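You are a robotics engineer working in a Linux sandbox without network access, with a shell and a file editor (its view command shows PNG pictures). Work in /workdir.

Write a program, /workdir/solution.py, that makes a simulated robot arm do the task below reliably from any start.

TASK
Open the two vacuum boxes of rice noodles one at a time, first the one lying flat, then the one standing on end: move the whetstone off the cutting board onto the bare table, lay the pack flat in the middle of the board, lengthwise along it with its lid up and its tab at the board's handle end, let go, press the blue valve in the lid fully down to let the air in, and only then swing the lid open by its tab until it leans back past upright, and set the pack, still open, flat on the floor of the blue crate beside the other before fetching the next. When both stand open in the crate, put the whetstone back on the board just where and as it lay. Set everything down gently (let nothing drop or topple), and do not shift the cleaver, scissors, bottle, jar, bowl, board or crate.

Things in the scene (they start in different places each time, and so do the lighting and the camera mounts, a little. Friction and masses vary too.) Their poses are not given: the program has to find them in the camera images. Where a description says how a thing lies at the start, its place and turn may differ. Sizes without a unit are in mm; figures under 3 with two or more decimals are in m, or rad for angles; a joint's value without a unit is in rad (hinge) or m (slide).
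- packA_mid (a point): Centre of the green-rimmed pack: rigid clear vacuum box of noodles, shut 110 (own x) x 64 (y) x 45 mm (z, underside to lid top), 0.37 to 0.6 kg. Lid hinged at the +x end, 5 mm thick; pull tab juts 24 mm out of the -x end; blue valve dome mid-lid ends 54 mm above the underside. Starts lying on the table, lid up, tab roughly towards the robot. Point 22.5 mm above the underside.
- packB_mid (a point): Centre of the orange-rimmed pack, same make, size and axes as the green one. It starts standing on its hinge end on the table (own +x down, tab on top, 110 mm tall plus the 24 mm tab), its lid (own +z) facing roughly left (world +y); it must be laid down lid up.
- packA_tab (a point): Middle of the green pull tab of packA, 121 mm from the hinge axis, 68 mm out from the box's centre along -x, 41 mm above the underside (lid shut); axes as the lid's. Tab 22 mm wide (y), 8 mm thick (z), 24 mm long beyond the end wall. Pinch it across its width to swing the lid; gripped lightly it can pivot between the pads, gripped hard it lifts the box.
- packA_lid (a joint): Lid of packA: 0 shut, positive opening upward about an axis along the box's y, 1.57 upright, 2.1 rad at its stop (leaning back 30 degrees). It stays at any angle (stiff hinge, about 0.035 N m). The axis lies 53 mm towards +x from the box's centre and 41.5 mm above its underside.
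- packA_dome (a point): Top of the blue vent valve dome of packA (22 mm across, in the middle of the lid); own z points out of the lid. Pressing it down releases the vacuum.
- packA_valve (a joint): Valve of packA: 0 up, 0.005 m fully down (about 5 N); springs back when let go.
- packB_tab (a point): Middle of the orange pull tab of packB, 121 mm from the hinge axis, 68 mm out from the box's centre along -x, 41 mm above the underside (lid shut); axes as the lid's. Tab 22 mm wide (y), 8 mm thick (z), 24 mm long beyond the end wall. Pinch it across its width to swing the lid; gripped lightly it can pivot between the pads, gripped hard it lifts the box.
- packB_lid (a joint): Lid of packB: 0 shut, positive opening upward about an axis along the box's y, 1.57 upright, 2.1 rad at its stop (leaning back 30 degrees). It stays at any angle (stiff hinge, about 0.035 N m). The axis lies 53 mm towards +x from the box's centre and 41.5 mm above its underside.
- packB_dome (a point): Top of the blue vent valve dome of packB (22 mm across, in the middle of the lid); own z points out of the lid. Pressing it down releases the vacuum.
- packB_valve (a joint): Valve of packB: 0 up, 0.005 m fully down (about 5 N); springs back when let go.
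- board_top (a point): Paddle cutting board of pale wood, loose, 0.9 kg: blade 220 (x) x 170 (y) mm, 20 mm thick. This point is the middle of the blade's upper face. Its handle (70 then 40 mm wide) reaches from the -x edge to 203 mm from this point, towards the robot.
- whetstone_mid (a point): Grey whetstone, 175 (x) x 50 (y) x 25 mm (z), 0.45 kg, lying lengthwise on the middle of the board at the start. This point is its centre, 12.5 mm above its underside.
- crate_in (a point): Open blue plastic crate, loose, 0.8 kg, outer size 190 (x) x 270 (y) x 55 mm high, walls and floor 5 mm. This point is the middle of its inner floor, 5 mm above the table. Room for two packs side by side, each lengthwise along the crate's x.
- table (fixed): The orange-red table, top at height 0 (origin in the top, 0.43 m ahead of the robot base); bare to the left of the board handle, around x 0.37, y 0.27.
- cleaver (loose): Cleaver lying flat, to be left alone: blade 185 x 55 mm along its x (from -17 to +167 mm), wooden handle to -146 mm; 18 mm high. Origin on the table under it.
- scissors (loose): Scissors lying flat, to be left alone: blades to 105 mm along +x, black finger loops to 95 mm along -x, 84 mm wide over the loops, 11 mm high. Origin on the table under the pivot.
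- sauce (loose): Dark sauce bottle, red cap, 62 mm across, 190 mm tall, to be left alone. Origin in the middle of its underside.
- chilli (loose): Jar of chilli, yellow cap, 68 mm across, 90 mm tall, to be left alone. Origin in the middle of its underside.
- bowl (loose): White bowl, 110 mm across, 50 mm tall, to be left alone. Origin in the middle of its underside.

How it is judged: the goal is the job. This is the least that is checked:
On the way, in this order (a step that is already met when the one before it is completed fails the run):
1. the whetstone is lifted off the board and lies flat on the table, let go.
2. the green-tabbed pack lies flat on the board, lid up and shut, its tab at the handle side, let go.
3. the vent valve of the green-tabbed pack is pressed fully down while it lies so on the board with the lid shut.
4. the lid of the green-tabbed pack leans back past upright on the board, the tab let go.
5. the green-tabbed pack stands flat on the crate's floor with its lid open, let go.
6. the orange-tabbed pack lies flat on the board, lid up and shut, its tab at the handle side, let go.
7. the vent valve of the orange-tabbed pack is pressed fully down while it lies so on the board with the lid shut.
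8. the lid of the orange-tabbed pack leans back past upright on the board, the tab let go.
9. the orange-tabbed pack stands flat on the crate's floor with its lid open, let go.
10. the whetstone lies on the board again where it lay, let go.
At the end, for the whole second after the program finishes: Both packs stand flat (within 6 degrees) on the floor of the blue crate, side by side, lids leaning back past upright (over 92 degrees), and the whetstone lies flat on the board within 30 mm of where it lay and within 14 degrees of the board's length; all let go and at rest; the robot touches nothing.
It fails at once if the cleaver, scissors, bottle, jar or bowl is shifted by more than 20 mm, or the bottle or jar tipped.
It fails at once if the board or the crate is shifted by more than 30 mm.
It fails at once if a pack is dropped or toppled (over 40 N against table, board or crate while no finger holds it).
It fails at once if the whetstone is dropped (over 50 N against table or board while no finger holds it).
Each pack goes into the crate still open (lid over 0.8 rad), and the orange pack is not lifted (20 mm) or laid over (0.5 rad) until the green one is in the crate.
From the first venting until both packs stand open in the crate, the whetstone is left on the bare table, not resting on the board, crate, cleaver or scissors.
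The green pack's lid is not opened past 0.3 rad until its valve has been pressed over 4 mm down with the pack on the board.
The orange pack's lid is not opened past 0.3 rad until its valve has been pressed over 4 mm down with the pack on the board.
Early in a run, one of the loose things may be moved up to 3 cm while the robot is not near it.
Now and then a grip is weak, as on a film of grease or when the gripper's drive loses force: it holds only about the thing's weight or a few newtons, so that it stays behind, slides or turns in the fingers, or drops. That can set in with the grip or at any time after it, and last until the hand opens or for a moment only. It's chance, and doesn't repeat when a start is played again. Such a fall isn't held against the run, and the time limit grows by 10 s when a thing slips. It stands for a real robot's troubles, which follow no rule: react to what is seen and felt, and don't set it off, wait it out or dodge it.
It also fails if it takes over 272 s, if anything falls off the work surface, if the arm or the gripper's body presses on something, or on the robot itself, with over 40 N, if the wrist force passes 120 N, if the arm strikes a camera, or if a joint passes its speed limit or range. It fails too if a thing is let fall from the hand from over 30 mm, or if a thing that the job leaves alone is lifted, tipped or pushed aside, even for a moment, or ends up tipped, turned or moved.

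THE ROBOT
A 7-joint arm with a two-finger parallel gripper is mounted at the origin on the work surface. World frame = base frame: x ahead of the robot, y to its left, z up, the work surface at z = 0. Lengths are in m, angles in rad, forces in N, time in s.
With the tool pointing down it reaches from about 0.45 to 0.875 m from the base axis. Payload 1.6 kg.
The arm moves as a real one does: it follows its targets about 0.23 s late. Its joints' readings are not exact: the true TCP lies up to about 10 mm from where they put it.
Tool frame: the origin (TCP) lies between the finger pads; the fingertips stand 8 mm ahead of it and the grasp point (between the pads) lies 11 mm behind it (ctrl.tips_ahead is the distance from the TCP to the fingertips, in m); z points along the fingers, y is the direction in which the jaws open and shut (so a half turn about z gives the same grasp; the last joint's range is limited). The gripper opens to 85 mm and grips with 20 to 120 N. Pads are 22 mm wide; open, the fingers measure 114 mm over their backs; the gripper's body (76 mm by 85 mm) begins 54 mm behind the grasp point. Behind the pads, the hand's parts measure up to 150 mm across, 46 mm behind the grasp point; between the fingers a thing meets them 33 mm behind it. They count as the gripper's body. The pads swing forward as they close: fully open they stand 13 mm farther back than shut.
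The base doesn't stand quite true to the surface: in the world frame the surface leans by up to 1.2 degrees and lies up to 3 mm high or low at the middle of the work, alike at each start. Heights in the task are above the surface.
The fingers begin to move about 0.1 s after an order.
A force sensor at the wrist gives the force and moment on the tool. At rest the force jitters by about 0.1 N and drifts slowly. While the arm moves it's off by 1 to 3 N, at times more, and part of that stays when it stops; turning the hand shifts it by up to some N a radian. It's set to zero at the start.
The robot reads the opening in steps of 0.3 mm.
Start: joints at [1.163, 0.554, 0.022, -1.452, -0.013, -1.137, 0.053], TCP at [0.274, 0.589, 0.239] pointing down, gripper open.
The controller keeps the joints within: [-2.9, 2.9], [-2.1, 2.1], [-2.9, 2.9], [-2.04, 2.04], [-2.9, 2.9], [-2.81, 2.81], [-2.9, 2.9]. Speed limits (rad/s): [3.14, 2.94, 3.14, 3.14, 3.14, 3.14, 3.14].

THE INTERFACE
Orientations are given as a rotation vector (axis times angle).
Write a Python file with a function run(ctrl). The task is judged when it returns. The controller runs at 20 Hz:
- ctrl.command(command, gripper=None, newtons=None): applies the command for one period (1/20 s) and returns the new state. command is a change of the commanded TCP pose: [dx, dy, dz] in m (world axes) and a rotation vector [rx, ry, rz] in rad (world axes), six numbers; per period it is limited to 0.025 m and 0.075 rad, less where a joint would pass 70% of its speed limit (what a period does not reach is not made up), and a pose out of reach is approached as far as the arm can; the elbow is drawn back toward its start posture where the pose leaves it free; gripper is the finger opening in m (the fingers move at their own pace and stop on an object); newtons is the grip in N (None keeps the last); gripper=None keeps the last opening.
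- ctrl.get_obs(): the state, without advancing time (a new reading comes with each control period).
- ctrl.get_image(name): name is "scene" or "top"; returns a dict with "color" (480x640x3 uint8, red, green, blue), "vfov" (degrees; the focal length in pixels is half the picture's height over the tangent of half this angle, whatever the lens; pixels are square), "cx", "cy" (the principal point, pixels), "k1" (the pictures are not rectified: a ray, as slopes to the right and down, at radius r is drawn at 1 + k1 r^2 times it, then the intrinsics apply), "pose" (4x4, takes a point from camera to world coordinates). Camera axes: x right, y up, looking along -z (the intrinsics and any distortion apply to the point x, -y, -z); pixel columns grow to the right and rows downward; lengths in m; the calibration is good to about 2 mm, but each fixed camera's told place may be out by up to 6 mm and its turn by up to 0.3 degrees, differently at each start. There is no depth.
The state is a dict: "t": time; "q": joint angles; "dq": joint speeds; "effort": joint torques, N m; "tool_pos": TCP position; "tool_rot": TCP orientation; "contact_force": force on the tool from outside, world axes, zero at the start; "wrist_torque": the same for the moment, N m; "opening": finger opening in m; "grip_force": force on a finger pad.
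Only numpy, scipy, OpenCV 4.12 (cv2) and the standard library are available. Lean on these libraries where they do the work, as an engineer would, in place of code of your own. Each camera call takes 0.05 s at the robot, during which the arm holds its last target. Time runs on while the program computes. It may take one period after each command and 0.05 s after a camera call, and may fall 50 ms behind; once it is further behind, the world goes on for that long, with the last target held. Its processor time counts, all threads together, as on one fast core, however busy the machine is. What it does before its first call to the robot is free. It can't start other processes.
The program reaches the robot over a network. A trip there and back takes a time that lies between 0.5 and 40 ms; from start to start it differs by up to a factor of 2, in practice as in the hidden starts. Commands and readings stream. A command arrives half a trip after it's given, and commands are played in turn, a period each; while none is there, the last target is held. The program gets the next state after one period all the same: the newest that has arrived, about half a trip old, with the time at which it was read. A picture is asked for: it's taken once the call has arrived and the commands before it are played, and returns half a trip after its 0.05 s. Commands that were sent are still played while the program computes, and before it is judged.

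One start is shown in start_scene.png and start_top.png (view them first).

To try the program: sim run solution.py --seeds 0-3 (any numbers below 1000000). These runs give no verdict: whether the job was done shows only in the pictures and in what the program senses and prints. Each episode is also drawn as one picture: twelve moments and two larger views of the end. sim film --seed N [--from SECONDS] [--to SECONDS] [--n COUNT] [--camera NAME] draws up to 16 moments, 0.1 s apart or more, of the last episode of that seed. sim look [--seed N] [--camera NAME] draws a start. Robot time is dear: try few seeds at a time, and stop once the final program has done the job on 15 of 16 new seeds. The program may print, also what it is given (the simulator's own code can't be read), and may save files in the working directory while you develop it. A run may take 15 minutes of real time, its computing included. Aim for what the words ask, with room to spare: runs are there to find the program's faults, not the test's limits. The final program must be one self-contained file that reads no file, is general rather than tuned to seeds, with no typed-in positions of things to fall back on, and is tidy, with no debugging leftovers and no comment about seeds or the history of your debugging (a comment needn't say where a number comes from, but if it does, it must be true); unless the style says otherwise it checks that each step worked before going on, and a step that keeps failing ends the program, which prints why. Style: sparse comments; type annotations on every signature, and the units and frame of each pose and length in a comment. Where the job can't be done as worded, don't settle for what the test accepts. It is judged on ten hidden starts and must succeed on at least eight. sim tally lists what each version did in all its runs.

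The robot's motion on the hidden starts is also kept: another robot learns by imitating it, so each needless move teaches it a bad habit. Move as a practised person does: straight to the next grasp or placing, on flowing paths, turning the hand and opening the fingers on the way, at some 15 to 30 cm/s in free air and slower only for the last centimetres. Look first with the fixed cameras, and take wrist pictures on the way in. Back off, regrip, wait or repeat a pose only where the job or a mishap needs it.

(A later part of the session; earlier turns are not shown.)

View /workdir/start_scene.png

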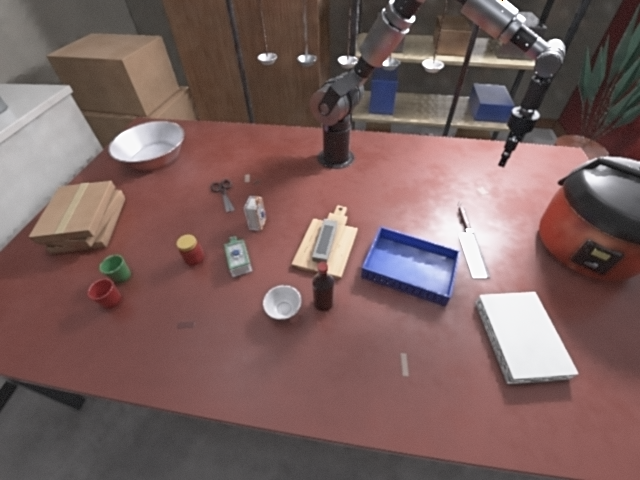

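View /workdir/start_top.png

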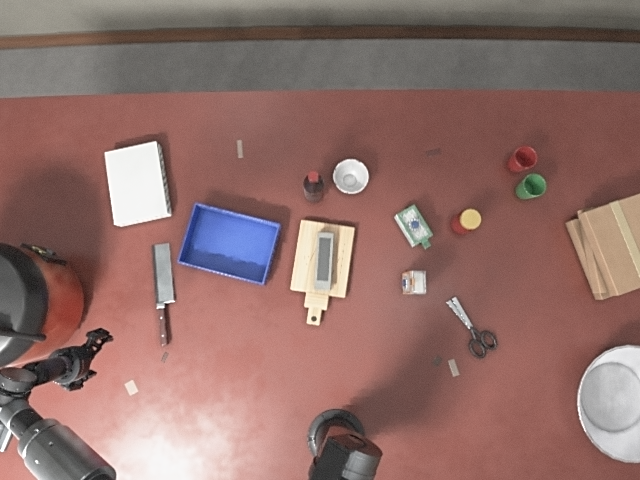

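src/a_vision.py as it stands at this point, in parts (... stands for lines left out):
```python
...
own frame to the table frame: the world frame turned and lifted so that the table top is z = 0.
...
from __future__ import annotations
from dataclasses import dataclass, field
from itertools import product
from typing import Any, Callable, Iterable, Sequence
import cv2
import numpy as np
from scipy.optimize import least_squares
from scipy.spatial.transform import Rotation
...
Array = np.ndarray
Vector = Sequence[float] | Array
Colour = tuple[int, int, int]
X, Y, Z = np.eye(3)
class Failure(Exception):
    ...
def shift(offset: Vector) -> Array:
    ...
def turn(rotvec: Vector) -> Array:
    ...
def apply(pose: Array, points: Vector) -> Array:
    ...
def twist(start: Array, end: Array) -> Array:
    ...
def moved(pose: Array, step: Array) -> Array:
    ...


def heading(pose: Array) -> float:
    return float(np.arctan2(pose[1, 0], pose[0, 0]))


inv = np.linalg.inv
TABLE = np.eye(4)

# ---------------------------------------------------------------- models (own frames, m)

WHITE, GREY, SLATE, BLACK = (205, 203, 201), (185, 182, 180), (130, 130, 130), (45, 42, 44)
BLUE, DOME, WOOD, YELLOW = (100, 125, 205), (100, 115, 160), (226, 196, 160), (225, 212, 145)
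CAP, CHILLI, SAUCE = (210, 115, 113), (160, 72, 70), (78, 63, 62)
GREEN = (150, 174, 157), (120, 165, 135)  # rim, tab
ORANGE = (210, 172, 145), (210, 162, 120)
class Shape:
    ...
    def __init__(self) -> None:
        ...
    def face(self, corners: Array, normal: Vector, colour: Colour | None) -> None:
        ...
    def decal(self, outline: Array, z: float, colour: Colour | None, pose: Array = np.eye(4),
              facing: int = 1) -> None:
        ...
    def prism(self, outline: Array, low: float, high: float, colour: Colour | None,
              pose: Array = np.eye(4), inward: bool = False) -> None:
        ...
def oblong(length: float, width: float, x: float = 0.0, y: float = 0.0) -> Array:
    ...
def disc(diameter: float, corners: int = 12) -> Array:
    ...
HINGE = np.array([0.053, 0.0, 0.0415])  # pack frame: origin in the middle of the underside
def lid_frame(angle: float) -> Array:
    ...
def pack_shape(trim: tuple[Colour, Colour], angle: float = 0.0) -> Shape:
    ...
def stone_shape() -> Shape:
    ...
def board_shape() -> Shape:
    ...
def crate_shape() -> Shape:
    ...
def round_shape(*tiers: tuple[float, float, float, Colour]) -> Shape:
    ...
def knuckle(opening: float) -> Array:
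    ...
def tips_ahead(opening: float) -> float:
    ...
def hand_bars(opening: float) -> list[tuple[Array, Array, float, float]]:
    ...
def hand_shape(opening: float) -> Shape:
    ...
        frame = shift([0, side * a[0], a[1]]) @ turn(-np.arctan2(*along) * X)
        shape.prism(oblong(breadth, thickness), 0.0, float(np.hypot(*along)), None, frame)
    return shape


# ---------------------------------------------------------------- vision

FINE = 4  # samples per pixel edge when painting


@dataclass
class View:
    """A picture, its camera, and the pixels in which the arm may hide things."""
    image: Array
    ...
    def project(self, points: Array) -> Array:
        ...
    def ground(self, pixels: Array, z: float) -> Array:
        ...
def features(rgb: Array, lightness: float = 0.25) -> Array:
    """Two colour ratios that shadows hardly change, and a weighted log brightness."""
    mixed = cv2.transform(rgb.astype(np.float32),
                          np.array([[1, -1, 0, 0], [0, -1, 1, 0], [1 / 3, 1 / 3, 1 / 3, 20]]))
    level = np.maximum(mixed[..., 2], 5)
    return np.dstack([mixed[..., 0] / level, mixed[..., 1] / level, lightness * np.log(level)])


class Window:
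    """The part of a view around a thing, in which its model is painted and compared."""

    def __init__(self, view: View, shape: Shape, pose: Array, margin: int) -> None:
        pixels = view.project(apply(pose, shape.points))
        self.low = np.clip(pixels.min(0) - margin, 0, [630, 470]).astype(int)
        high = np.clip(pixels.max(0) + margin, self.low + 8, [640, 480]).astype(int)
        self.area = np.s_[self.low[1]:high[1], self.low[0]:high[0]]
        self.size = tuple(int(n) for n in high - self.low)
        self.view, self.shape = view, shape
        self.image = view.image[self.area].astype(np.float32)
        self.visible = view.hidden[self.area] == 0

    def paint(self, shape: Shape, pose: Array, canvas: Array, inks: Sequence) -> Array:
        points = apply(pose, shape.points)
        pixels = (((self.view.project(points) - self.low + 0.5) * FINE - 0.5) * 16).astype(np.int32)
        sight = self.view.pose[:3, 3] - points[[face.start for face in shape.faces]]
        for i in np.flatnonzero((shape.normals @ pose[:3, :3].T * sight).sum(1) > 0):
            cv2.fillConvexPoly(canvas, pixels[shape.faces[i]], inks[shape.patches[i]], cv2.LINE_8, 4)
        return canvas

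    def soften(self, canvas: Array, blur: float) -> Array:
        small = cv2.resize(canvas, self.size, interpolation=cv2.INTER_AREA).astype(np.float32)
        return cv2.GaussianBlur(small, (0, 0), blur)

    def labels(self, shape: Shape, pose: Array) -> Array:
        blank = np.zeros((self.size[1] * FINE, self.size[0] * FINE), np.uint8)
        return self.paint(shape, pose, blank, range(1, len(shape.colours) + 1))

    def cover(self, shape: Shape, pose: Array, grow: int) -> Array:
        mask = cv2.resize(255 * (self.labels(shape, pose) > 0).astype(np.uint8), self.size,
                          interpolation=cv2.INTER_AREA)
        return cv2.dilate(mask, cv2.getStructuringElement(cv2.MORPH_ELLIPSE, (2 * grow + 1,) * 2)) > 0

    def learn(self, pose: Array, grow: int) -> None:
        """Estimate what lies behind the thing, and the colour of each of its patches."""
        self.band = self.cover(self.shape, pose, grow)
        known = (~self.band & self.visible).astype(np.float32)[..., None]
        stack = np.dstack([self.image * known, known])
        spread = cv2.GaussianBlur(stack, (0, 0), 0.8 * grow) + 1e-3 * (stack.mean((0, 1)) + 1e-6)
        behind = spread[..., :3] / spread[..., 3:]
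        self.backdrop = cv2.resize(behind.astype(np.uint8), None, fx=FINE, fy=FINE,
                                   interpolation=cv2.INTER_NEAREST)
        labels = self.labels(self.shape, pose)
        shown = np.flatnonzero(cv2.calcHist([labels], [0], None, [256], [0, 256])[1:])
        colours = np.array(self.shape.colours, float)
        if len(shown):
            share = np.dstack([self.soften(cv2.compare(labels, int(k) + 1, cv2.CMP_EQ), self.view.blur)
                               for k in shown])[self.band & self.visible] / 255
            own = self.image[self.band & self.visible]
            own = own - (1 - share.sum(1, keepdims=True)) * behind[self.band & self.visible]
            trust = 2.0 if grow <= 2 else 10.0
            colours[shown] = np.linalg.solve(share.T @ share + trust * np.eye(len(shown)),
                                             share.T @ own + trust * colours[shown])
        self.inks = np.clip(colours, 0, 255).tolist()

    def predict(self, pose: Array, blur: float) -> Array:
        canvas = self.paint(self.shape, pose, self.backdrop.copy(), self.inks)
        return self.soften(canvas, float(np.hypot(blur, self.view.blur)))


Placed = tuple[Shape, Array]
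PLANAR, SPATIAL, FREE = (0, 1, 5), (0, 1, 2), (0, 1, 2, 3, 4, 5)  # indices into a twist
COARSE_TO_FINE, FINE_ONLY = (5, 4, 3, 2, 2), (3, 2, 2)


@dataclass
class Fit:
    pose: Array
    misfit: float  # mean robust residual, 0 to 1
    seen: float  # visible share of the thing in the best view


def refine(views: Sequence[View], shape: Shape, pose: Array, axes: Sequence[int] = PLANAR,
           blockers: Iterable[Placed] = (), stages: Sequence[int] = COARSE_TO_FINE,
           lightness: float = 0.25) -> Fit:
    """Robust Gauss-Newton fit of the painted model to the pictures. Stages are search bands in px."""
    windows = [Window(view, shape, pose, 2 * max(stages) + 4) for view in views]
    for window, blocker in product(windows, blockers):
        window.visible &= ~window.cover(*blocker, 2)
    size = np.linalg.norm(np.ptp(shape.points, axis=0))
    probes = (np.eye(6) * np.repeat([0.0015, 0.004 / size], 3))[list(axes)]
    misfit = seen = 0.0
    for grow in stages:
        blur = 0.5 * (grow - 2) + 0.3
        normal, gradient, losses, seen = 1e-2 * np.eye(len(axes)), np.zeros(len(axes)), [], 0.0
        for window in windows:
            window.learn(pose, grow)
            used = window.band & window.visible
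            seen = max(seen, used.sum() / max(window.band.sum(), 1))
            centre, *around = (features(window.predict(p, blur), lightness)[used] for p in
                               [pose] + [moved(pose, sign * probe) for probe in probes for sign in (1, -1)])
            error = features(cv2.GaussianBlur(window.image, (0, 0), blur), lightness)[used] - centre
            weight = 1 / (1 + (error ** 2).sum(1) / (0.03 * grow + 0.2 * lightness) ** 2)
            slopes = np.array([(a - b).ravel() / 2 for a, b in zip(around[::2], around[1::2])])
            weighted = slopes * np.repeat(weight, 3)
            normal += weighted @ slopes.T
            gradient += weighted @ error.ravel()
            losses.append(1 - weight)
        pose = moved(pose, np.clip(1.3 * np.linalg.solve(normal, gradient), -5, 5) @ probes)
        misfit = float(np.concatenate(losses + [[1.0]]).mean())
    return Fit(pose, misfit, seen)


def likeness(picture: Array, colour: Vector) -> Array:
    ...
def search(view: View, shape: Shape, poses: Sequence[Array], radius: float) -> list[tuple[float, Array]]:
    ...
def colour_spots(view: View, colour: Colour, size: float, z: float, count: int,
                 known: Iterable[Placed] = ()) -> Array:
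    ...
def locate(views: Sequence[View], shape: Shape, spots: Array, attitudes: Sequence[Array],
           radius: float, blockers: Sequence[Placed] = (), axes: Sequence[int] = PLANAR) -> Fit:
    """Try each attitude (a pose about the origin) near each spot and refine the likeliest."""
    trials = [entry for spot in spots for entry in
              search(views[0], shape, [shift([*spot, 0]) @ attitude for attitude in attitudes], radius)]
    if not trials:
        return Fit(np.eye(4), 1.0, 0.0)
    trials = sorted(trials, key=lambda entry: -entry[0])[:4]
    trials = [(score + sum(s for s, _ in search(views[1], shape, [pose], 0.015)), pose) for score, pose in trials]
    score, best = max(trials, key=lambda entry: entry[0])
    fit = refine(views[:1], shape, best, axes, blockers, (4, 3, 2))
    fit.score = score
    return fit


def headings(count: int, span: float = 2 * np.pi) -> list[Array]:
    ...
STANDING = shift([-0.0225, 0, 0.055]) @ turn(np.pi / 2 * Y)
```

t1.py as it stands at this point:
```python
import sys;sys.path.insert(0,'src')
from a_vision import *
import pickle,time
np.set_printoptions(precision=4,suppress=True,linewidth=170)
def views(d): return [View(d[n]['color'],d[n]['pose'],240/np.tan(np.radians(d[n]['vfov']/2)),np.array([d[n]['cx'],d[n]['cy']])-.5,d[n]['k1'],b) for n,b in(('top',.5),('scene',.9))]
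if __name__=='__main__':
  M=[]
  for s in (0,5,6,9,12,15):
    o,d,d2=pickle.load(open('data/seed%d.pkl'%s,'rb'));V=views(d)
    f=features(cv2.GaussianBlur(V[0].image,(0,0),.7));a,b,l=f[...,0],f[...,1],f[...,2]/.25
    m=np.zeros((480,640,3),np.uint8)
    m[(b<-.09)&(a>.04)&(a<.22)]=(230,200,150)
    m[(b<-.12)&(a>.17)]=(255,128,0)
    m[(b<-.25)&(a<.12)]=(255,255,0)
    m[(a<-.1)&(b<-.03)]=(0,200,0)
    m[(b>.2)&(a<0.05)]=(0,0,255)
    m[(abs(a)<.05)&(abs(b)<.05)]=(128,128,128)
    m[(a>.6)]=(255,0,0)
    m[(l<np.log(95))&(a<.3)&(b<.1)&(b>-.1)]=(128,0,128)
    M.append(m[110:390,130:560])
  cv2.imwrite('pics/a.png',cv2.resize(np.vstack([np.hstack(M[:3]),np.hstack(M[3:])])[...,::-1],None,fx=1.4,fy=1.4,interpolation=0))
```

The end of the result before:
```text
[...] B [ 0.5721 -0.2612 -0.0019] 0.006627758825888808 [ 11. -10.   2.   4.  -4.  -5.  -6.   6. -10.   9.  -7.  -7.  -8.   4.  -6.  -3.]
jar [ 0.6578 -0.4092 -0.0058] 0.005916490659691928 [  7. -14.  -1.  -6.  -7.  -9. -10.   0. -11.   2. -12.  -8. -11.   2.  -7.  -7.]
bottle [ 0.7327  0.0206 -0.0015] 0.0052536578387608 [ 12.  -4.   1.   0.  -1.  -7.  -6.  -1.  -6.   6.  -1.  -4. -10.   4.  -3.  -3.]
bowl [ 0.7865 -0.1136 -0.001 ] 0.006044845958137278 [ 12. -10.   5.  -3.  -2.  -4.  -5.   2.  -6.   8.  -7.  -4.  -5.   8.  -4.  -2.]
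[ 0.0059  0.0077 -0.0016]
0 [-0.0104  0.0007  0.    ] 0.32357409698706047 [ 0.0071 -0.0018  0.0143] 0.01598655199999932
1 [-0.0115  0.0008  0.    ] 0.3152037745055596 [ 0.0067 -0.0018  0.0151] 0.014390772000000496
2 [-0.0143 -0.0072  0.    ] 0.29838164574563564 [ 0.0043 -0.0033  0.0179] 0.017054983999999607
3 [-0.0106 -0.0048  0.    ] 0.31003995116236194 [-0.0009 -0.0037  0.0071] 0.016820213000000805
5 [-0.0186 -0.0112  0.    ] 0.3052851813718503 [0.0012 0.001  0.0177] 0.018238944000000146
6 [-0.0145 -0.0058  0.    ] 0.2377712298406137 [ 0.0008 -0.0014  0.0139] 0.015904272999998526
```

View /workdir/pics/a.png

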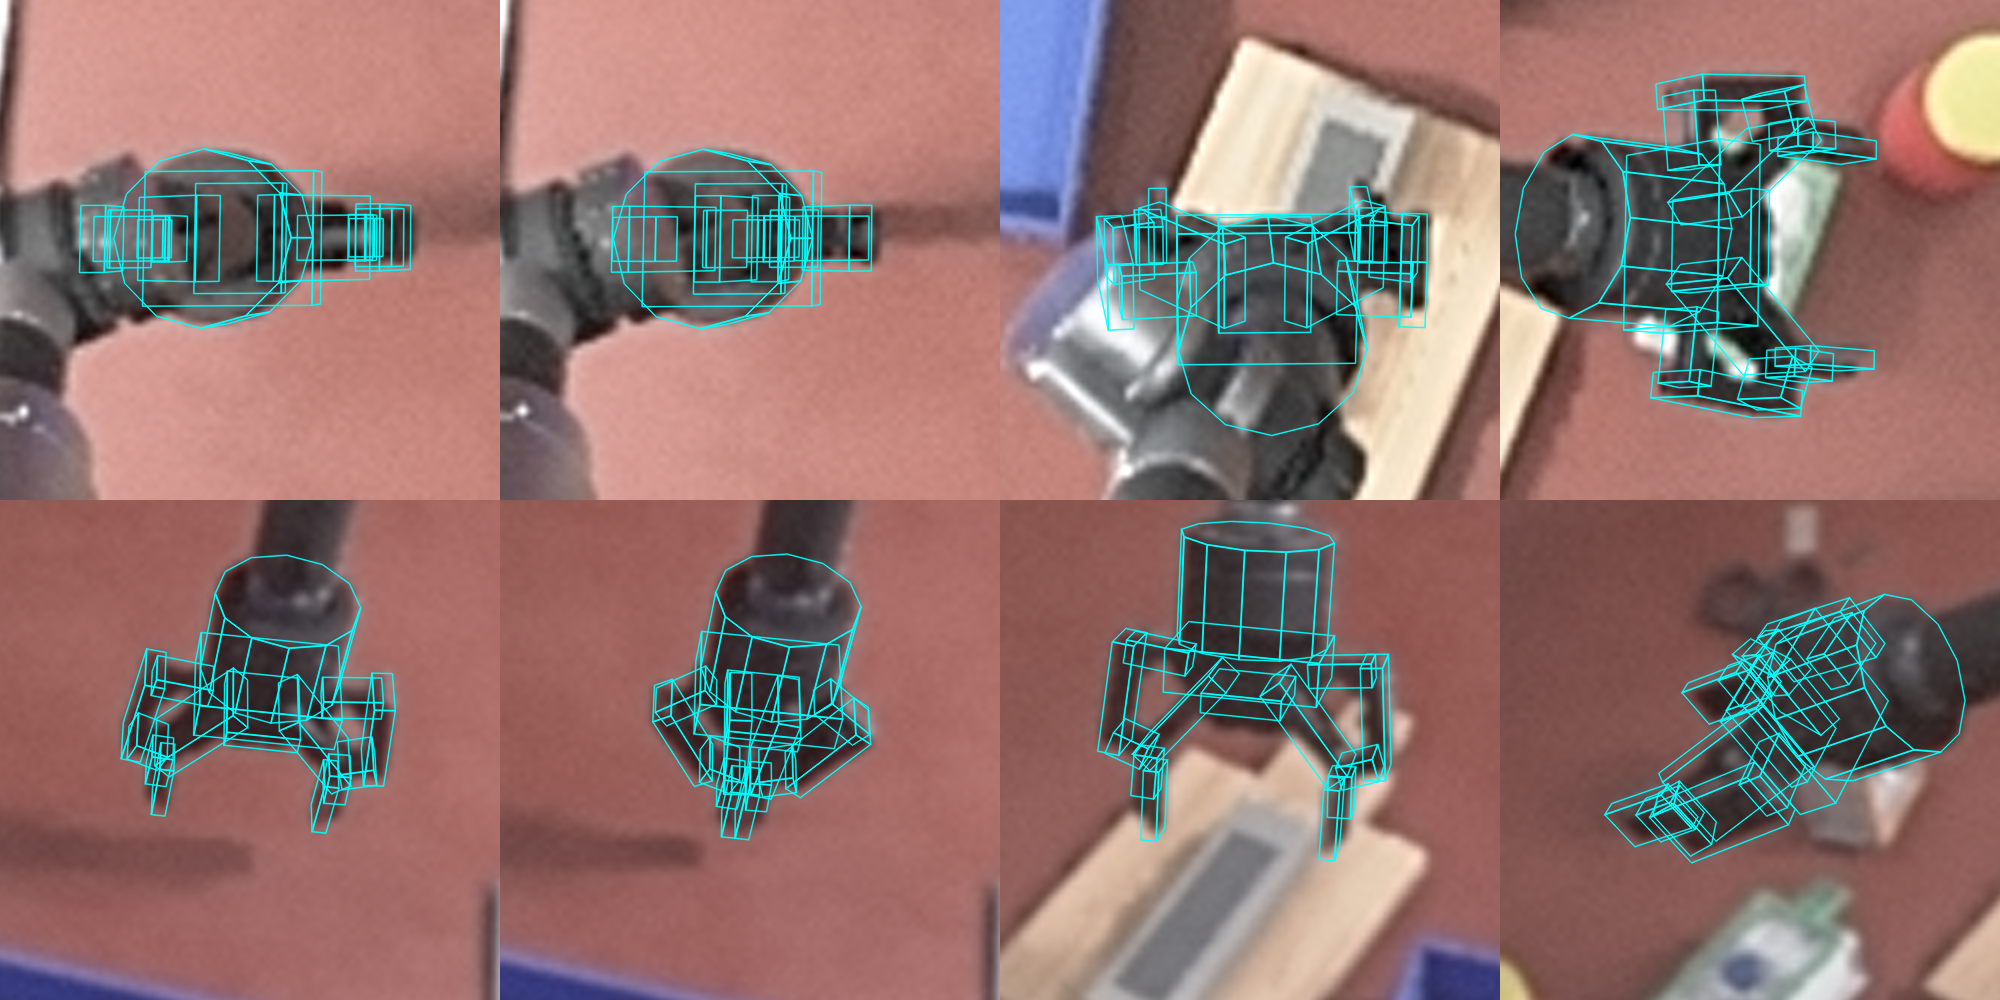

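```bash
cd /workdir; python3 - <<'E'
s=open('src/a_vision.py').read()
s=s.replace("TABLE = np.eye(4)\n","# Table frame to world frame: the base's fixed lean, triangulated with both cameras over many starts.\nTABLE = shift([0.6, 0, -0.0015]) @ turn([0.0075, -0.005, 0]) @ shift([-0.6, 0, 0])\n")
s=s.replace("    seen: float  # visible share of the thing in the best view\n","    seen: float  # visible share of the thing in the best view\n    information: Array = field(default_factory=lambda: np.zeros((3, 3)))  # inverse covariance of the axes\n")
s=s.replace("    return Fit(pose, misfit, seen)","    units = probes.sum(1)\n    return Fit(pose, misfit, seen, normal / np.outer(units, units) / PIXEL_NOISE ** 2)")
s=s.replace("FINE = 4  #","PIXEL_NOISE = 0.5  # feature units, generous because neighbouring pixels err alike\nFINE = 4  #")
s=s.replace("    fit = refine(views[:1], shape, best, axes, blockers, (4, 3, 2))\n    fit.score = score\n    return fit","    return refine(views[:1], shape, best, axes, blockers, (4, 3, 2))").replace("    score, best = max","    _, best = max")
open('src/a_vision.py','w').write(s)
E
cat > src/b_robot.py <<'E'


# ---------------------------------------------------------------- things and clearances

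@dataclass
class Solid:
    """A box, or an upright cylinder, for clearance checks: pose of its centre and half sizes (m)."""
    pose: Array
    half: Array
    round: bool = False

    def distance(self, points: Array) -> Array:
        local = np.abs((points - self.pose[:3, 3]) @ self.pose[:3, :3])
        if self.round:
            local[..., 0] = np.hypot(local[..., 0], local[..., 1])
            local[..., 1] = 0
        beyond = local - self.half
        return np.linalg.norm(np.maximum(beyond, 0), axis=-1) + np.minimum(beyond.max(-1), 0)

    def edges(self) -> Array:
        counts = np.ceil(self.half / 0.015).astype(int) + 1
        grid = np.array(list(product(*(np.linspace(-1, 1, n) for n in counts))))
        return apply(self.pose, grid[(np.abs(grid) == 1).sum(1) >= 2] * self.half)


def block(size: Vector, x: float = 0.0, y: float = 0.0, z: float = 0.0, round: bool = False) -> Solid:
    """A solid of this size whose underside is centred on x, y, z."""
    return Solid(shift([x, y, z + size[2] / 2]), np.array(size) / 2, round)


def carried(solids: Iterable[Solid], pose: Array) -> list[Solid]:
    return [Solid(pose @ solid.pose, solid.half, solid.round) for solid in solids]


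@dataclass(eq=False)
class Thing:
    name: str
    shape: Shape
    parts: list[Solid]  # own frame
    width: float = 0.0  # across the jaws, along its own y
    pose: Array = field(default_factory=lambda: np.eye(4))  # origin on its underside

    @property
    def placed(self) -> Placed:
        return self.shape, self.pose

    @property
    def solids(self) -> list[Solid]:
        return carried(self.parts, self.pose)


class Pack(Thing):
    def __init__(self, name: str, trim: tuple[Colour, Colour]) -> None:
        super().__init__(name, Shape(), [], 0.064)
        self.trim = trim
        self.set_lid(0.0)

    def set_lid(self, angle: float) -> None:
        self.lid, self.shape = angle, pack_shape(self.trim, angle)
        lid = [block([0.110, 0.064, 0.005], z=0.040), block([0.024, 0.022, 0.008], x=-0.067, z=0.037),
               block([0.022, 0.022, 0.009], z=0.045)]
        self.parts = [block([0.110, 0.064, 0.040])] + carried(lid, lid_frame(angle))


OPEN = 0.085
WRIST = np.array([0, 0, -0.3006])  # tool frame
SHOULDER = np.array([0, 0, 0.281])
FOLDED, STRETCHED = 0.485, 0.88  # shoulder-to-wrist distances that keep the elbow off its limits


def hand_balls(opening: float) -> Array:
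    """Tool-frame balls (x, y, z, radius) that outline the fingers, hand and wrist."""
    balls = [[0, 0, z, 0.042] for z in (-0.115, -0.145, -0.175)]
    balls += [[0, 0, -0.21, 0.035], [0, 0, -0.25, 0.035], [*WRIST, 0.08]]
    for a, b, thickness, breadth in hand_bars(opening):
        radius = thickness / 2
        inset = (b - a) / np.linalg.norm(b - a) * radius
        for (y, z), side, edge in product((b - inset, (a + b) / 2), (-1, 1), (-1, 1)):
            balls.append([edge * (breadth / 2 - radius), side * y, z, radius])
    return np.array(balls)


def gaps(poses: Array, balls: Array, solids: Sequence[Solid]) -> Array:
    """Least distance of the tool-frame balls from each solid (rows) at each tool pose (columns)."""
    points = balls[:, :3] @ poses[:, :3, :3].transpose(0, 2, 1) + poses[:, None, :3, 3]
    return np.array([(solid.distance(points) - balls[:, 3]).min(1) for solid in solids])


def overreach(poses: Array) -> Array:
    """How far the wrist lies outside the arm's comfortable range at each tool pose."""
    span = np.linalg.norm(poses[:, :3, :3] @ WRIST + poses[:, :3, 3] - SHOULDER, axis=1)
    return np.maximum(0, np.maximum(FOLDED - span, span - STRETCHED))


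def grasp_pose(x: float, z: float, tilt: float, width: float, depth: float = 0.019) -> Array:
    """Tool pose in a thing's frame for a grip across its y, the wrist leaning by tilt towards its +x.

    The point (x, 0, z) lies between the pads, depth behind the fingertips.
    """
    return shift([x, 0, z]) @ turn(tilt * Y) @ turn(np.pi * X) @ shift((depth - tips_ahead(width)) * Z)


# ---------------------------------------------------------------- paths

PERIOD = 0.05
SPEED, ACCELERATION, TURN_RATE = 0.30, 1.0, 1.15  # peak m/s, m/s^2, rad/s
MARGIN = 0.02


def ease(share: Array) -> Array:
    share = np.clip(share, 0, 1)
    return share * share * (3 - 2 * share)


def duration(distance: float, angle: float = 0.0, speed: float = SPEED) -> float:
    return max(1.5 * distance / speed, np.sqrt(6 * distance / ACCELERATION), 1.5 * angle / TURN_RATE,
               np.sqrt(1.2 * angle), PERIOD)


def stroke(start: Array, goal: Array, leave: Array, arrive: Array, bow: float = 0.0,
           landing: float = SPEED) -> Array:
    """Tool poses, one a period: out along leave, across, and in from goal + arrive, all blended.

    Bow bends the crossing away from the robot's base; landing is the peak speed on the way in.
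    """
    step = twist(start, goal)
    across = step[:3] + arrive - leave
    t_out, t_in = duration(np.linalg.norm(leave)), duration(np.linalg.norm(arrive), speed=landing)
    t_across = duration(np.hypot(np.linalg.norm(across), 2.5 * bow), np.linalg.norm(step[3:]))
    across_at = 0.45 * t_out
    in_at = max(across_at + t_across - min(0.55 * t_in, 0.45), t_out)
    t = np.arange(1, np.ceil((in_at + t_in) / PERIOD) + 1)[:, None] * PERIOD
    crossed = ease((t - across_at) / t_across)
    sideways = np.cross(across, Z) / max(np.hypot(*across[:2]), 1e-6)
    sideways *= np.sign(sideways @ start[:3, 3])
    poses = np.tile(start, (len(t), 1, 1))
    poses[:, :3, 3] += (ease(t / t_out) * leave + crossed * across - ease((t - in_at) / t_in) * arrive
                        + 4 * crossed * (1 - crossed) * bow * sideways)
    poses[:, :3, :3] = Rotation.from_rotvec(crossed * step[3:]).as_matrix() @ start[:3, :3]
    return poses


def route(start: Array, goal: Array, leave: Array, arrive: Array, balls: Array, solids: Sequence[Solid],
          landing: float = SPEED) -> Array:
    """The lowest, straightest stroke that keeps within reach and clear of the solids."""
    ends = np.array([start, goal])
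    line = stroke(start, goal, leave, arrive)[::3]
    solids = [solid for solid, gap in zip(solids, gaps(line, balls, solids).min(1)) if gap < 0.12]
    wanted = np.minimum(MARGIN, gaps(ends, balls, solids).min(1) - 0.002) if solids else np.zeros(0)
    slack = overreach(ends).max() + 0.012
    rises = (0.0, 0.02, 0.04, 0.07, 0.11, 0.16)
    options = sorted(product(rises, rises, (0.0, 0.03, -0.03, 0.06, -0.06, -0.1)),
                     key=lambda o: max(o[:2]) + 0.3 * (o[0] + o[1]) + 0.8 * abs(o[2]))
    best, least = options[0], np.inf
    for out, into, bow in options:
        poses = stroke(start, goal, leave + out * Z, arrive + into * Z, bow)[::2]
        shortfall = max(overreach(poses).max() - slack, 0.0)
        for i in range(len(solids)):
            if shortfall >= least:
                break
            shortfall = max(shortfall, wanted[i] - gaps(poses, balls, solids[i:i + 1]).min())
        if shortfall < least:
            best, least = (out, into, bow), shortfall
        if least <= 0:
            break
    if least > 0.012:
        raise Failure("there is no clear way for the hand")
    return stroke(start, goal, leave + best[0] * Z, arrive + best[1] * Z, best[2], landing)


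# ---------------------------------------------------------------- the robot

class Mishap(Exception):
    """Something slipped, bumped or missed; the step can be tried again after a look."""


class Robot:
    """The arm, hand and cameras, in the table frame."""

    def __init__(self, ctrl: Any) -> None:
        self.ctrl = ctrl
        self.state = ctrl.get_obs()
        self.bias = np.zeros(3)  # true TCP less its reading
        self.doubt = np.eye(3) * 0.005 ** 2  # covariance of the bias
        self.target = self.pose
        self.jaws, self.newtons = OPEN, 40.0
        self.camera_fix = {"top": np.zeros(6), "scene": np.zeros(6)}  # twists
        self.forces = [self.force]

    @property
    def pose(self) -> Array:
        return shift(self.bias) @ inv(TABLE) @ shift(self.state["tool_pos"]) @ turn(self.state["tool_rot"])

    @property
    def force(self) -> Array:
        return np.asarray(self.state["contact_force"])

    @property
    def opening(self) -> float:
        return float(self.state["opening"])

    def usual_force(self) -> Array:
        return np.median(self.forces[-15:], axis=0)

    def step(self, target: Array | None = None) -> None:
        """One control period towards a tool pose."""
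        change = twist(self.target, self.target if target is None else target)
        change /= max(1.0, np.linalg.norm(change[:3]) / 0.024, np.linalg.norm(change[3:]) / 0.07)
        self.target = moved(self.target, change)
        world = (change.reshape(2, 3) @ TABLE[:3, :3].T).ravel()
        self.state = self.ctrl.command(world, self.jaws, self.newtons)
        self.forces.append(self.force)

    def wait(self, seconds: float) -> None:
        for _ in range(round(seconds / PERIOD)):
            self.step()

    def halt(self) -> None:
        """Stop where the hand is now, taking back the lead that the target has on it."""
        here = self.pose
        for _ in range(3):
            if np.abs(twist(self.target, here)).max() > 1e-6:
                self.step(here)

    def settle(self, within: float = 0.001) -> None:
        """Wait for the hand to catch up, and make up for any motion that the controller dropped."""
        goal = self.target
        for count in range(1, 60):
            error = twist(self.pose, goal)
            if np.linalg.norm(error[:3]) < within and np.linalg.norm(error[3:]) < 10 * within:
                return
            if np.linalg.norm(self.force) > 20:
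                self.halt()
                raise Mishap("the hand bumped into something")
            if count % 16 == 0:
                self.target = self.pose
                for pose in stroke(self.target, goal, 0 * Z, 0 * Z):
                    self.step(pose)
            self.step()
        raise Mishap("the arm did not get there")

    def wait_for_fingers(self) -> None:
        history = []
        while len(history) < 30:
            self.step()
            history.append(self.opening)
            if abs(self.opening - self.jaws) < 0.001:
                return
            if len(history) > 4 and np.ptp(history[-3:]) < 0.0005:
                return

    def correct(self, offset: Array, information: Array) -> None:
        """Fuse a measured offset of the true TCP from where it is believed to be."""
        self.doubt = inv(inv(self.doubt) + information)
        change = self.doubt @ information @ offset
        self.bias += change
        self.target = shift(change) @ self.target

    def arm_capsules(self) -> list[tuple[Array, Array, float]]:
        """Ends and radius of each arm link above the hand."""
        q = self.state["q"]
        shoulder = shift(SHOULDER) @ turn(q[0] * Z) @ shift(0.0826 * Y)
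        elbow = shoulder @ turn(q[1] * Y) @ shift(0.5116 * Z) @ turn(q[2] * Z)
        forearm = elbow @ shift(-0.0644 * Y) @ turn(-q[3] * Y)
        wrist = forearm @ shift(0.4172 * Z) @ turn(q[4] * Z)
        return [(SHOULDER * 0.1, SHOULDER, 0.07), (shoulder[:3, 3], elbow[:3, 3], 0.055),
                (apply(elbow, -0.05 * Y), apply(elbow, 0.05 * Y), 0.08),
                (forearm[:3, 3], wrist[:3, 3], 0.047), (apply(wrist, -0.04 * Y), apply(wrist, 0.035 * Y), 0.048),
                (apply(self.pose, WRIST), apply(self.pose, -0.19 * Z), 0.036)]

    def look(self, names: Sequence[str] = ("top", "scene")) -> list[View]:
        views = []
        for name in names:
            shot = self.ctrl.get_image(name)
            self.state = self.ctrl.get_obs()
            view = View(np.asarray(shot["color"]), moved(inv(TABLE) @ shot["pose"], self.camera_fix[name]),
                        240 / np.tan(np.radians(shot["vfov"] / 2)), np.array([shot["cx"], shot["cy"]]) - 0.5,
                        shot["k1"], 0.5 if name == "top" else 0.9)
            for a, b, radius in self.arm_capsules():
                points = np.linspace(a, b, 16)
                depths = (view.pose[:3, 3] - points) @ view.pose[:3, 2]
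                for pixel, depth in zip(view.project(points).astype(int).tolist(), depths):
                    cv2.circle(view.hidden, pixel, int(radius * view.focal / max(depth, 0.1)) + 3, 1, -1)
            views.append(view)
        return views

    def register(self, views: Sequence[View], sightings: Sequence[tuple[Array, Array]]) -> None:
        """Nudge both cameras until they agree on points of known height, each as seen by top and scene."""
        points = np.array(sightings).transpose(1, 0, 2)
        pixels = [view.project(seen) for view, seen in zip(views, points)]
        told = [view.pose for view in views]
        spread = np.repeat([0.003, 0.0025], 3)

        def residuals(unknowns: Array) -> Array:
            common = np.c_[unknowns[12:].reshape(-1, 2), points[0, :, 2]]
            errors = [unknowns[:12]]
            for view, pose, fix, seen in zip(views, told, unknowns[:12].reshape(2, 6), pixels):
                view.pose = moved(pose, fix * spread)
                errors.append((view.project(common) - seen).ravel() / 0.35)
            return np.concatenate(errors)

        guess = np.r_[np.zeros(12), points.mean(0)[:, :2].ravel()]
        solution = least_squares(residuals, guess, loss="soft_l1", x_scale="jac", ftol=1e-3).x
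        residuals(solution)
        self.camera_fix = dict(zip(("top", "scene"), solution[:12].reshape(2, 6) * spread))
E
cat > src/c_task.py <<'E'


# ---------------------------------------------------------------- the job

BARE_SPOT = np.array([0.37, 0.27])  # table frame: where the task says the table is bare
BOARD_TOP, CRATE_FLOOR = 0.020, 0.005
CREEP = 0.014  # m/s while feeling for a surface
HOVER = 0.006  # height at which that begins
LID_GOAL = 1.98


def note(*a): pass


class Job:
    def __init__(self, ctrl: Any) -> None:
        walls = [block([0.005, 0.270, 0.055], x=side * 0.0925) for side in (-1, 1)]
        walls += [block([0.190, 0.005, 0.055], y=side * 0.1325) for side in (-1, 1)]
        self.crate = Thing("crate", crate_shape(), walls)
        self.board = Thing("board", board_shape(),
                           [block([0.220, 0.170, 0.020]), block([0.093, 0.070, 0.020], x=-0.1565)])
        self.stone = Thing("whetstone", stone_shape(), [block([0.175, 0.050, 0.025])], 0.050)
        self.green, self.orange = Pack("green pack", GREEN), Pack("orange pack", ORANGE)
        self.jar = Thing("jar", round_shape((0.066, 0, 0.075, CHILLI), (0.068, 0.075, 0.090, YELLOW)),
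                         [block([0.068, 0.068, 0.090], round=True)])
        self.bottle = Thing("bottle", round_shape((0.060, 0, 0.130, SAUCE), (0.045, 0.130, 0.150, SAUCE),
                                                  (0.026, 0.150, 0.172, SAUCE), (0.030, 0.172, 0.190, CAP)),
                            [block([0.066, 0.066, 0.150], round=True), block([0.040, 0.040, 0.190], round=True)])
        self.bowl = Thing("bowl", round_shape((0.060, 0, 0.010, WHITE), (0.110, 0.040, 0.050, WHITE)),
                          [block([0.110, 0.110, 0.050], round=True)])
        self.things = [self.crate, self.board, self.stone, self.green, self.orange, self.jar, self.bottle, self.bowl]
        self.robot = Robot(ctrl)
        self.leave = 0 * Z  # how the hand must withdraw from where it is

    # ---- seeing

    def blockers(self, thing: Thing | None, hand: bool = True) -> list[Placed]:
        """What may stand between the cameras and this thing."""
        tall = [self.bottle, self.jar, self.bowl, self.green, self.orange]
        if thing is self.board:
            tall += [self.stone, self.crate]
        place = (self.robot.pose if thing is None else thing.pose)[:2, 3]
        near = [other.placed for other in tall
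                if other is not thing and np.linalg.norm(other.pose[:2, 3] - place) < 0.35]
        if hand and np.linalg.norm(self.robot.pose[:2, 3] - place) < 0.35:
            near.append((hand_shape(self.robot.opening), self.robot.pose))
        return near

    def survey(self) -> None:
        """Find everything from scratch, and bring the two cameras into agreement."""
        views = self.robot.look()
        found: list[Thing] = []

        def find(thing: Thing, colour: Colour, size: float, z: float, count: int, attitudes: list[Array],
                 radius: float) -> None:
            known = [other.placed for other in found]
            spots = colour_spots(views[0], colour, size, z, count, known)
            fit = locate(views, thing.shape, spots, attitudes, radius, (), PLANAR if len(attitudes) > 1 else (0, 1))
            if fit.misfit > 0.5:
                raise Failure(f"the {thing.name} is not to be seen")
            thing.pose = fit.pose
            found.append(thing)

        find(self.crate, BLUE, 0.11, 0.03, 1, headings(18, np.pi), 0.06)
        find(self.jar, YELLOW, 0.034, 0.09, 3, headings(1), 0.02)
        find(self.bottle, CAP, 0.016, 0.19, 6, headings(1), 0.015)
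        find(self.board, WOOD, 0.11, 0.02, 2, headings(13, 2.0), 0.08)
        find(self.bowl, WHITE, 0.055, 0.05, 5, headings(1), 0.03)
        find(self.green, DOME, 0.011, 0.05, 2, headings(24), 0.015)
        find(self.orange, DOME, 0.008, 0.055, 2, [h @ STANDING for h in headings(20)], 0.04)
        self.stone.pose = locate(views, self.stone.shape, self.board.pose[None, :2, 3],
                                 [shift(BOARD_TOP * Z) @ h for h in headings(13, 2.0)], 0.05).pose
        sightings = []
        for thing, z in ((self.crate, 0.05), (self.board, 0.02), (self.green, 0.04), (self.orange, 0.06),
                         (self.bowl, 0.05), (self.bottle, 0.15), (self.jar, 0.08)):
            top = refine(views[:1], *thing.placed, PLANAR, self.blockers(thing), (2,)).pose
            scene = refine(views[1:], thing.shape, top, (0, 1), self.blockers(thing)).pose
            thing.pose = top
            middle = np.r_[apply(top, thing.parts[0].pose[:3, 3] * (thing is self.orange))[:2], z]
            sightings.append((middle, middle + twist(top, scene)[:3]))
        before = [views[0].project(apply(thing.pose, [0, 0, 0])) for thing in self.things]
        self.robot.register(views, sightings)
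        note('reg', np.array([views[0].project(a) for a,b in sightings]) * 0, self.robot.camera_fix, [(b-a)[:2] for a,b in sightings])
        for thing, pixel in zip(self.things, before):
            thing.pose[:3, 3] = views[0].ground(pixel, thing.pose[2, 3])[0]

    def track(self, views: Sequence[View], thing: Thing) -> bool:
        """Update a thing's pose if it is in sight; it may have been moved a few centimetres."""
        blockers = self.blockers(thing)
        fit = refine(views, *thing.placed, PLANAR, blockers, FINE_ONLY)
        note('track', thing.name, twist(thing.pose, fit.pose)[[0, 1, 5]], fit.misfit, fit.seen)
        if fit.seen < 0.4:
            return False
        thing.pose = fit.pose
        return True

    def sight_hand(self, views: Sequence[View]) -> None:
        """Measure where the resting hand really is."""
        robot = self.robot
        fit = refine(views, hand_shape(robot.opening), robot.pose, SPATIAL, [self.bottle.placed], (4, 3, 2, 2), 0.6)
        offset = twist(robot.pose, fit.pose)[:3]
        note('hand', robot.pose[:3, 3], offset + robot.bias, fit.misfit, fit.seen, np.sqrt(np.diag(inv(fit.information))))
        robot.doubt += np.eye(3) * 0.002 ** 2
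        robot.correct(offset, fit.information)

    # ---- moving

    def solids(self, *without: Thing) -> list[Solid]:
        return [solid for thing in self.things if thing not in without for solid in thing.solids]

    def follow(self, path: Array, held: Thing | None = None, jaws: float | None = None, jaws_at: float = 0.0) -> None:
        robot = self.robot
        for i, pose in enumerate(path):
            if jaws is not None and i >= jaws_at * len(path):
                robot.jaws = jaws
            robot.step(pose)
            if held:
                self.check_hold(held)
            if np.linalg.norm(robot.force - robot.usual_force()) > 14:
                robot.halt()
                raise Mishap("the hand bumped into something")

    def check_hold(self, thing: Thing) -> None:
        if self.robot.opening < thing.width - 0.008:
            self.robot.halt()
            raise Mishap(f"the {thing.name} slipped out of the fingers")

    def best_grasp(self, thing: Thing, goals: Sequence[Array], grasps: Sequence[tuple[float, Array]]) -> tuple[Array, Array]:
        """Choose among (cost, grasp) and goal poses, for reach and room at both ends. Earlier goals are preferred."""
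        balls, solids = hand_balls(OPEN), [s for s in self.solids(thing) if s.half[2] > 0.011]
        costs, poses = np.array([cost for cost, _ in grasps]), np.array([grasp for _, grasp in grasps])

        def trouble(place: Array) -> Array:
            hands = place @ poses
            return 60 * overreach(hands) + 60 * np.maximum(0, 0.018 - gaps(hands, balls, solids).min(0))

        total = costs + trouble(thing.pose) + np.array([trouble(goal) + 0.02 * i for i, goal in enumerate(goals)])
        goal, grasp = np.unravel_index(total.argmin(), total.shape)
        note('grasp', thing.name, goal, grasp, total.min())
        return poses[grasp], goals[goal]

    def pick(self, thing: Thing, grasp: Array, newtons: float, direct: bool = False) -> None:
        robot = self.robot
        goal = thing.pose @ grasp
        if direct:
            path = stroke(robot.target, goal, 0 * Z, 0 * Z)
        else:
            path = route(robot.target, goal, self.leave, -0.06 * goal[:3, 2], hand_balls(OPEN), self.solids(), 0.15)
        self.follow(path, jaws=OPEN, jaws_at=0.15)
        robot.settle(0.003)
        robot.jaws, robot.newtons = thing.width - 0.02, newtons
        robot.wait_for_fingers()
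        views = robot.look()
        self.sight_hand(views)
        self.track(views, thing)
        if abs(robot.opening - thing.width) > 0.005:
            raise Mishap(f"the fingers did not close on the {thing.name}")

    def put(self, thing: Thing, grasp: Array, place: Array, lift: float = 0.03) -> None:
        robot = self.robot
        edges = apply(inv(grasp), np.vstack([part.edges() for part in thing.parts]))
        balls = np.vstack([hand_balls(thing.width), np.c_[edges, np.zeros(len(edges))]])
        goal = place @ grasp
        path = route(robot.target, shift(HOVER * Z) @ goal, lift * Z, (lift - HOVER) * Z, balls, self.solids(thing), 0.08)
        self.follow(path, thing)
        load = robot.usual_force()[2]
        while robot.force[2] < load + 6:
            self.check_hold(thing)
            if robot.pose[2, 3] < goal[2, 3] - 0.012:
                raise Mishap(f"the {thing.name} met no surface")
            robot.step(shift(-CREEP * PERIOD * Z) @ robot.target)
        note('touch', thing.name, robot.pose[2, 3] - goal[2, 3])
        robot.halt()
        robot.wait(0.1)
        robot.jaws = min(OPEN, thing.width + 0.025)
        robot.wait_for_fingers()
        thing.pose = place
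        self.leave = -0.05 * goal[:3, 2]
        views = robot.look()
        self.sight_hand(views)
        self.track(views, thing)

    def top_grasps(self, thing: Thing) -> list[tuple[float, Array]]:
        z = 0.028 if thing is self.stone else 0.032
        return [(8 * abs(x) + 0.6 * abs(tilt), grasp_pose(x, z + 0.01 * abs(tilt), tilt, thing.width))
                for x in (0, 0.01, -0.01, 0.02, -0.02) for tilt in (0, 0.08, 0.16, 0.24, 0.32, -0.12, -0.24)]

    def transfer(self, thing: Thing, goals: Sequence[Array], direct: bool = False) -> None:
        grasp, place = self.best_grasp(thing, goals, self.top_grasps(thing))
        self.pick(thing, grasp, 40, direct)
        self.put(thing, grasp, place, 0.018 if direct else 0.03)

    def parking_places(self) -> list[Array]:
        solids = self.crate.solids + self.board.solids
        outline = np.c_[self.stone.parts[0].edges(), np.zeros(len(self.stone.parts[0].edges()))]
        options = list(product((-0.06, -0.04, -0.02, 0, 0.02, 0.04), (-0.02, 0, 0.02, 0.04), np.arange(-1.2, 1.3, 0.3)))
        places = np.array([shift([*(BARE_SPOT + [dx, dy]), 0]) @ turn(yaw * Z) for dx, dy, yaw in options])
        cost = np.array([np.hypot(dx, dy) + 0.04 * abs(yaw - heading(self.stone.pose)) for dx, dy, yaw in options])
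        cost += 10 * np.maximum(0, 0.035 - gaps(places, outline, solids).min(0))
        cost += 5 * overreach(places @ grasp_pose(0, 0.028, 0.24, 0.05))
        return list(places[np.argsort(cost)[:4]])

    def lay_down(self, pack: Pack) -> None:
        grasps = [(0.5 * abs(tilt + 0.8), grasp_pose(-0.036, 0.029, tilt, pack.width)) for tilt in np.arange(-1.25, -0.5, 0.075)]
        middle = self.board.pose[:3, 3] + BOARD_TOP * Z
        goals = [shift(middle) @ turn(yaw * Z) for yaw in np.arange(1.0, 2.0, 0.1)]
        grasp, place = self.best_grasp(pack, goals, grasps)
        self.pick(pack, grasp, 80)
        self.put(pack, grasp, place, 0.035)

    def vent(self, pack: Pack) -> None:
        robot = self.robot
        options = np.array([pack.pose @ grasp_pose(0, 0.054, tilt, 0, 0) for tilt in np.arange(0, 0.3, 0.04)])
        goal = options[np.argmin(np.maximum(overreach(options), 0.001))]
        self.follow(stroke(robot.target, shift(0.022 * Z) @ goal, 0.03 * Z, 0 * Z))
        robot.jaws = 0.0
        robot.wait(0.25)
        self.follow(stroke(robot.target, shift(0.005 * Z) @ goal, 0 * Z, 0 * Z))
        rest = robot.usual_force()[2]
        while robot.force[2] < rest + 8:
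            if robot.pose[2, 3] < goal[2, 3] - 0.02:
                raise Mishap("the fingertips missed the valve")
            robot.step(shift(-0.010 * PERIOD * Z) @ robot.target)
            note('press', robot.pose[2, 3] - goal[2, 3], robot.force, robot.state['wrist_torque'])
        robot.step(shift(-0.0004 * Z) @ robot.pose)
        robot.wait(0.3)
        note('pressed', robot.pose[2, 3] - goal[2, 3], robot.force, robot.state['wrist_torque'])
        views = robot.look()
        self.sight_hand(views)
        self.track(views, pack)

    def swing_lid(self, pack: Pack) -> None:
        robot = self.robot
        tab = np.array([-0.073, 0, 0.041])

        def pinch(angle: float, tilt: float) -> Array:
            x, _, z = apply(lid_frame(angle), tab)
            return pack.pose @ grasp_pose(x, z, tilt, 0.022, 0.007)

        tilts = np.arange(0, 0.5, 0.03)
        tilt = tilts[np.argmin(np.maximum(overreach(np.array([pinch(0, t) for t in tilts])), 0.001))]
        self.follow(stroke(robot.target, pinch(0, tilt), 0.018 * Z, 0.03 * Z, landing=0.08), jaws=0.045, jaws_at=0.2)
        robot.settle(0.002)
        robot.jaws, robot.newtons = 0.025, 20
        robot.wait_for_fingers()
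        while robot.state["grip_force"] < 2 and robot.jaws > 0.015:
            robot.jaws -= 0.0002
            robot.step()
            note('pinch', robot.jaws, robot.opening, robot.state["grip_force"], robot.force)
        robot.look()
        for share in ease(np.arange(1, 51) / 50):
            robot.step(pinch(share * LID_GOAL, tilt + share * (max(tilt, 0.3) - tilt)))
            note('swing', share * LID_GOAL, robot.opening, robot.state["grip_force"], robot.force)
        robot.settle(0.002)
        robot.look()
        robot.jaws = 0.05
        robot.wait_for_fingers()
        pack.set_lid(LID_GOAL)
        self.leave = 0.025 * Z - 0.02 * pack.pose[:3, 0]

    def run(self) -> None:
        self.survey()
        home = self.stone.pose
        self.transfer(self.stone, self.parking_places())
        for pack, side in ((self.green, 1), (self.orange, -1)):
            self.track(self.robot.look(), pack)
            if pack is self.orange:
                self.lay_down(pack)
            self.transfer(pack, [self.board.pose @ shift(BOARD_TOP * Z)], pack is self.orange)
            self.vent(pack)
            self.swing_lid(pack)
            self.transfer(pack, [self.crate.pose @ shift([-0.005, side * 0.055, CRATE_FLOOR])])
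        self.transfer(self.stone, [home])
        self.follow(stroke(self.robot.target, shift(0.1 * Z) @ self.robot.target, 0 * Z, 0 * Z))
        self.robot.settle(0.003)


def run(ctrl: Any) -> None:
    try:
        Job(ctrl).run()
    except (Failure, Mishap) as reason:
        print(f"Stopped: {reason}.")
E
cat > src/z_dev.py <<'E'

import pickle as _pk, os as _os, traceback as _tb, time as _time
np.set_printoptions(precision=4, suppress=True, linewidth=200)
_LOG = dict(steps=[], pics=[], notes=[])
_run = run
class _Spy:
    def __init__(s, c): s.c = c; s.t = 0
    def get_obs(s): return s.c.get_obs()
    def command(s, *a):
        o = s.c.command(*a); s.t = o['t']; _LOG['steps'].append((a, o)); return o
    def get_image(s, n):
        d = s.c.get_image(n); _LOG['pics'].append((n, d, s.c.get_obs(), None if not _J else (dict(_J[0].robot.camera_fix), _J[0].robot.bias.copy(), {t.name: (t.pose.copy(), getattr(t, 'lid', 0)) for t in _J[0].things}))); return d
_J = []
_sv = Job.survey
def _survey(self): _J.append(self); _sv(self)
Job.survey = _survey
def run(ctrl):
    global note
    spy = _Spy(ctrl)
    def note(*a): _LOG['notes'].append((spy.t, len(_LOG['pics'])) + a)
    try: _run(spy)
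    except Exception: print(_tb.format_exc())
    name = '/workdir/logs/%d_%d.pkl' % (_time.time(), _os.getpid())
    print('log', name, 't', spy.t); _pk.dump(_LOG, open(name, 'wb'))
E
mkdir -p logs; cat > build.sh <<'E'
cat src/a_vision.py src/b_robot.py src/c_task.py > lib.py; cat lib.py src/z_dev.py > dev.py
E
cat > show.py <<'E'
import pickle,sys,glob,numpy as np
np.set_printoptions(precision=4, suppress=True, linewidth=200)
f=sys.argv[1] if len(sys.argv)>1 and sys.argv[1]!='-' else sorted(glob.glob('logs/*.pkl'))[-1]
L=pickle.load(open(f,'rb'))
for n in L['notes']:
    if len(sys.argv)>2 and n[2] not in sys.argv[2].split(','): continue
    print('%.2f'%n[0],*[('%.4f'%x if isinstance(x,float) else x) for x in n[1:]])
E
cat > fake.py <<'E'
# offline dry run: ideal arm, still pictures, to catch code errors without robot time
import pickle,sys,time,numpy as np,lib
from lib import *
np.set_printoptions(precision=4, suppress=True, linewidth=200)
for s in map(int,sys.argv[1:]):
    o,d,_=pickle.load(open('data/seed%d.pkl'%s,'rb'))
    class C:
        def __init__(s): s.o=dict(o); s.n=0
        def get_obs(s): return s.o
        def get_image(s,n): return d[n]
        def command(s,c,g,n):
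            s.n+=1; s.o=dict(s.o); s.o['tool_pos']=s.o['tool_pos']+c[:3]; s.o['tool_rot']=(Rotation.from_rotvec(c[3:])*Rotation.from_rotvec(s.o['tool_rot'])).as_rotvec()
            s.o['opening']={.03:.05,.044:.064}.get(round(g,3),g); s.o['grip_force']=3.
            creep=abs(c[2]+.0007)<2e-6 or abs(c[2]+.0005)<2e-6
            s.k=s.k+1 if creep else 0
            s.o['contact_force']=np.array([0,0,9.*(s.k>7)]); return s.o
    c=C(); lib.note=lambda *a: print('  ',*a) if a[0] in('grasp',) else None
    Job.sight_hand=lambda s,v:None; Job.track=lambda s,v,t:True
    r0=lib.route
    def rt(*a):
        t=time.time();p=r0(*a);print('   route %.2fs'%(time.time()-t),len(p),'zmax %.3f'%p[:,2,3].max(),'over %.3f'%overreach(p).max());return p
    lib.route=rt
    t=time.time();print('seed',s);run(c);print(c.n/20,time.time()-t);lib.route=r0
E
sh build.sh; OMP_NUM_THREADS=1 python3 fake.py 0 3
```

```text
seed 0
   grasp whetstone 0 2 0.096
   route 0.00s 76 zmax 0.237 over 0.000
   route 0.00s 44 zmax 0.065 over 0.010
   grasp green pack 0 0 0.0
   route 0.00s 69 zmax 0.075 over 0.000
   route 0.00s 33 zmax 0.063 over 0.000
   grasp green pack 0 0 0.046895999010708664
   route 0.00s 28 zmax 0.194 over 0.000
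   route 0.02s 55 zmax 0.103 over 0.000
   grasp orange pack 1 7 0.05749999999999987
   route 0.01s 62 zmax 0.117 over 0.000
   route 0.01s 56 zmax 0.114 over 0.000
   grasp orange pack 0 0 0.0
   route 0.00s 45 zmax 0.053 over 0.000
   grasp orange pack 0 0 0.046895999010707415
   route 0.00s 28 zmax 0.194 over 0.000
   route 0.03s 45 zmax 0.102 over 0.000
   grasp whetstone 0 2 0.096
   route 0.00s 42 zmax 0.074 over 0.000
   route 0.01s 44 zmax 0.065 over 0.010
50.4 0.9888916015625
seed 3
   grasp whetstone 0 2 0.096
   route 0.00s 76 zmax 0.237 over 0.000
   route 0.01s 47 zmax 0.084 over 0.012
   grasp green pack 0 1 0.048
   route 0.01s 68 zmax 0.075 over 0.000
   route 0.00s 32 zmax 0.064 over 0.000
   grasp green pack 0 1 0.09971942204863438
   route 0.00s 28 zmax 0.193 over 0.000
   route 0.03s 62 zmax 0.105 over 0.000
   grasp orange pack 3 6 0.06000000000000011
   route 0.01s 72 zmax 0.120 over 0.010
   route 0.01s 53 zmax 0.112 over 0.000
   grasp orange pack 0 2 0.096
   route 0.00s 45 zmax 0.055 over 0.000
   grasp orange pack 0 1 0.0997194220486323
   route 0.00s 28 zmax 0.193 over 0.000
   route 0.03s 52 zmax 0.104 over 0.000
   grasp whetstone 0 2 0.096
   route 0.00s 38 zmax 0.074 over 0.000
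   route 0.01s 47 zmax 0.083 over 0.012
51.75 0.9852662086486816
```

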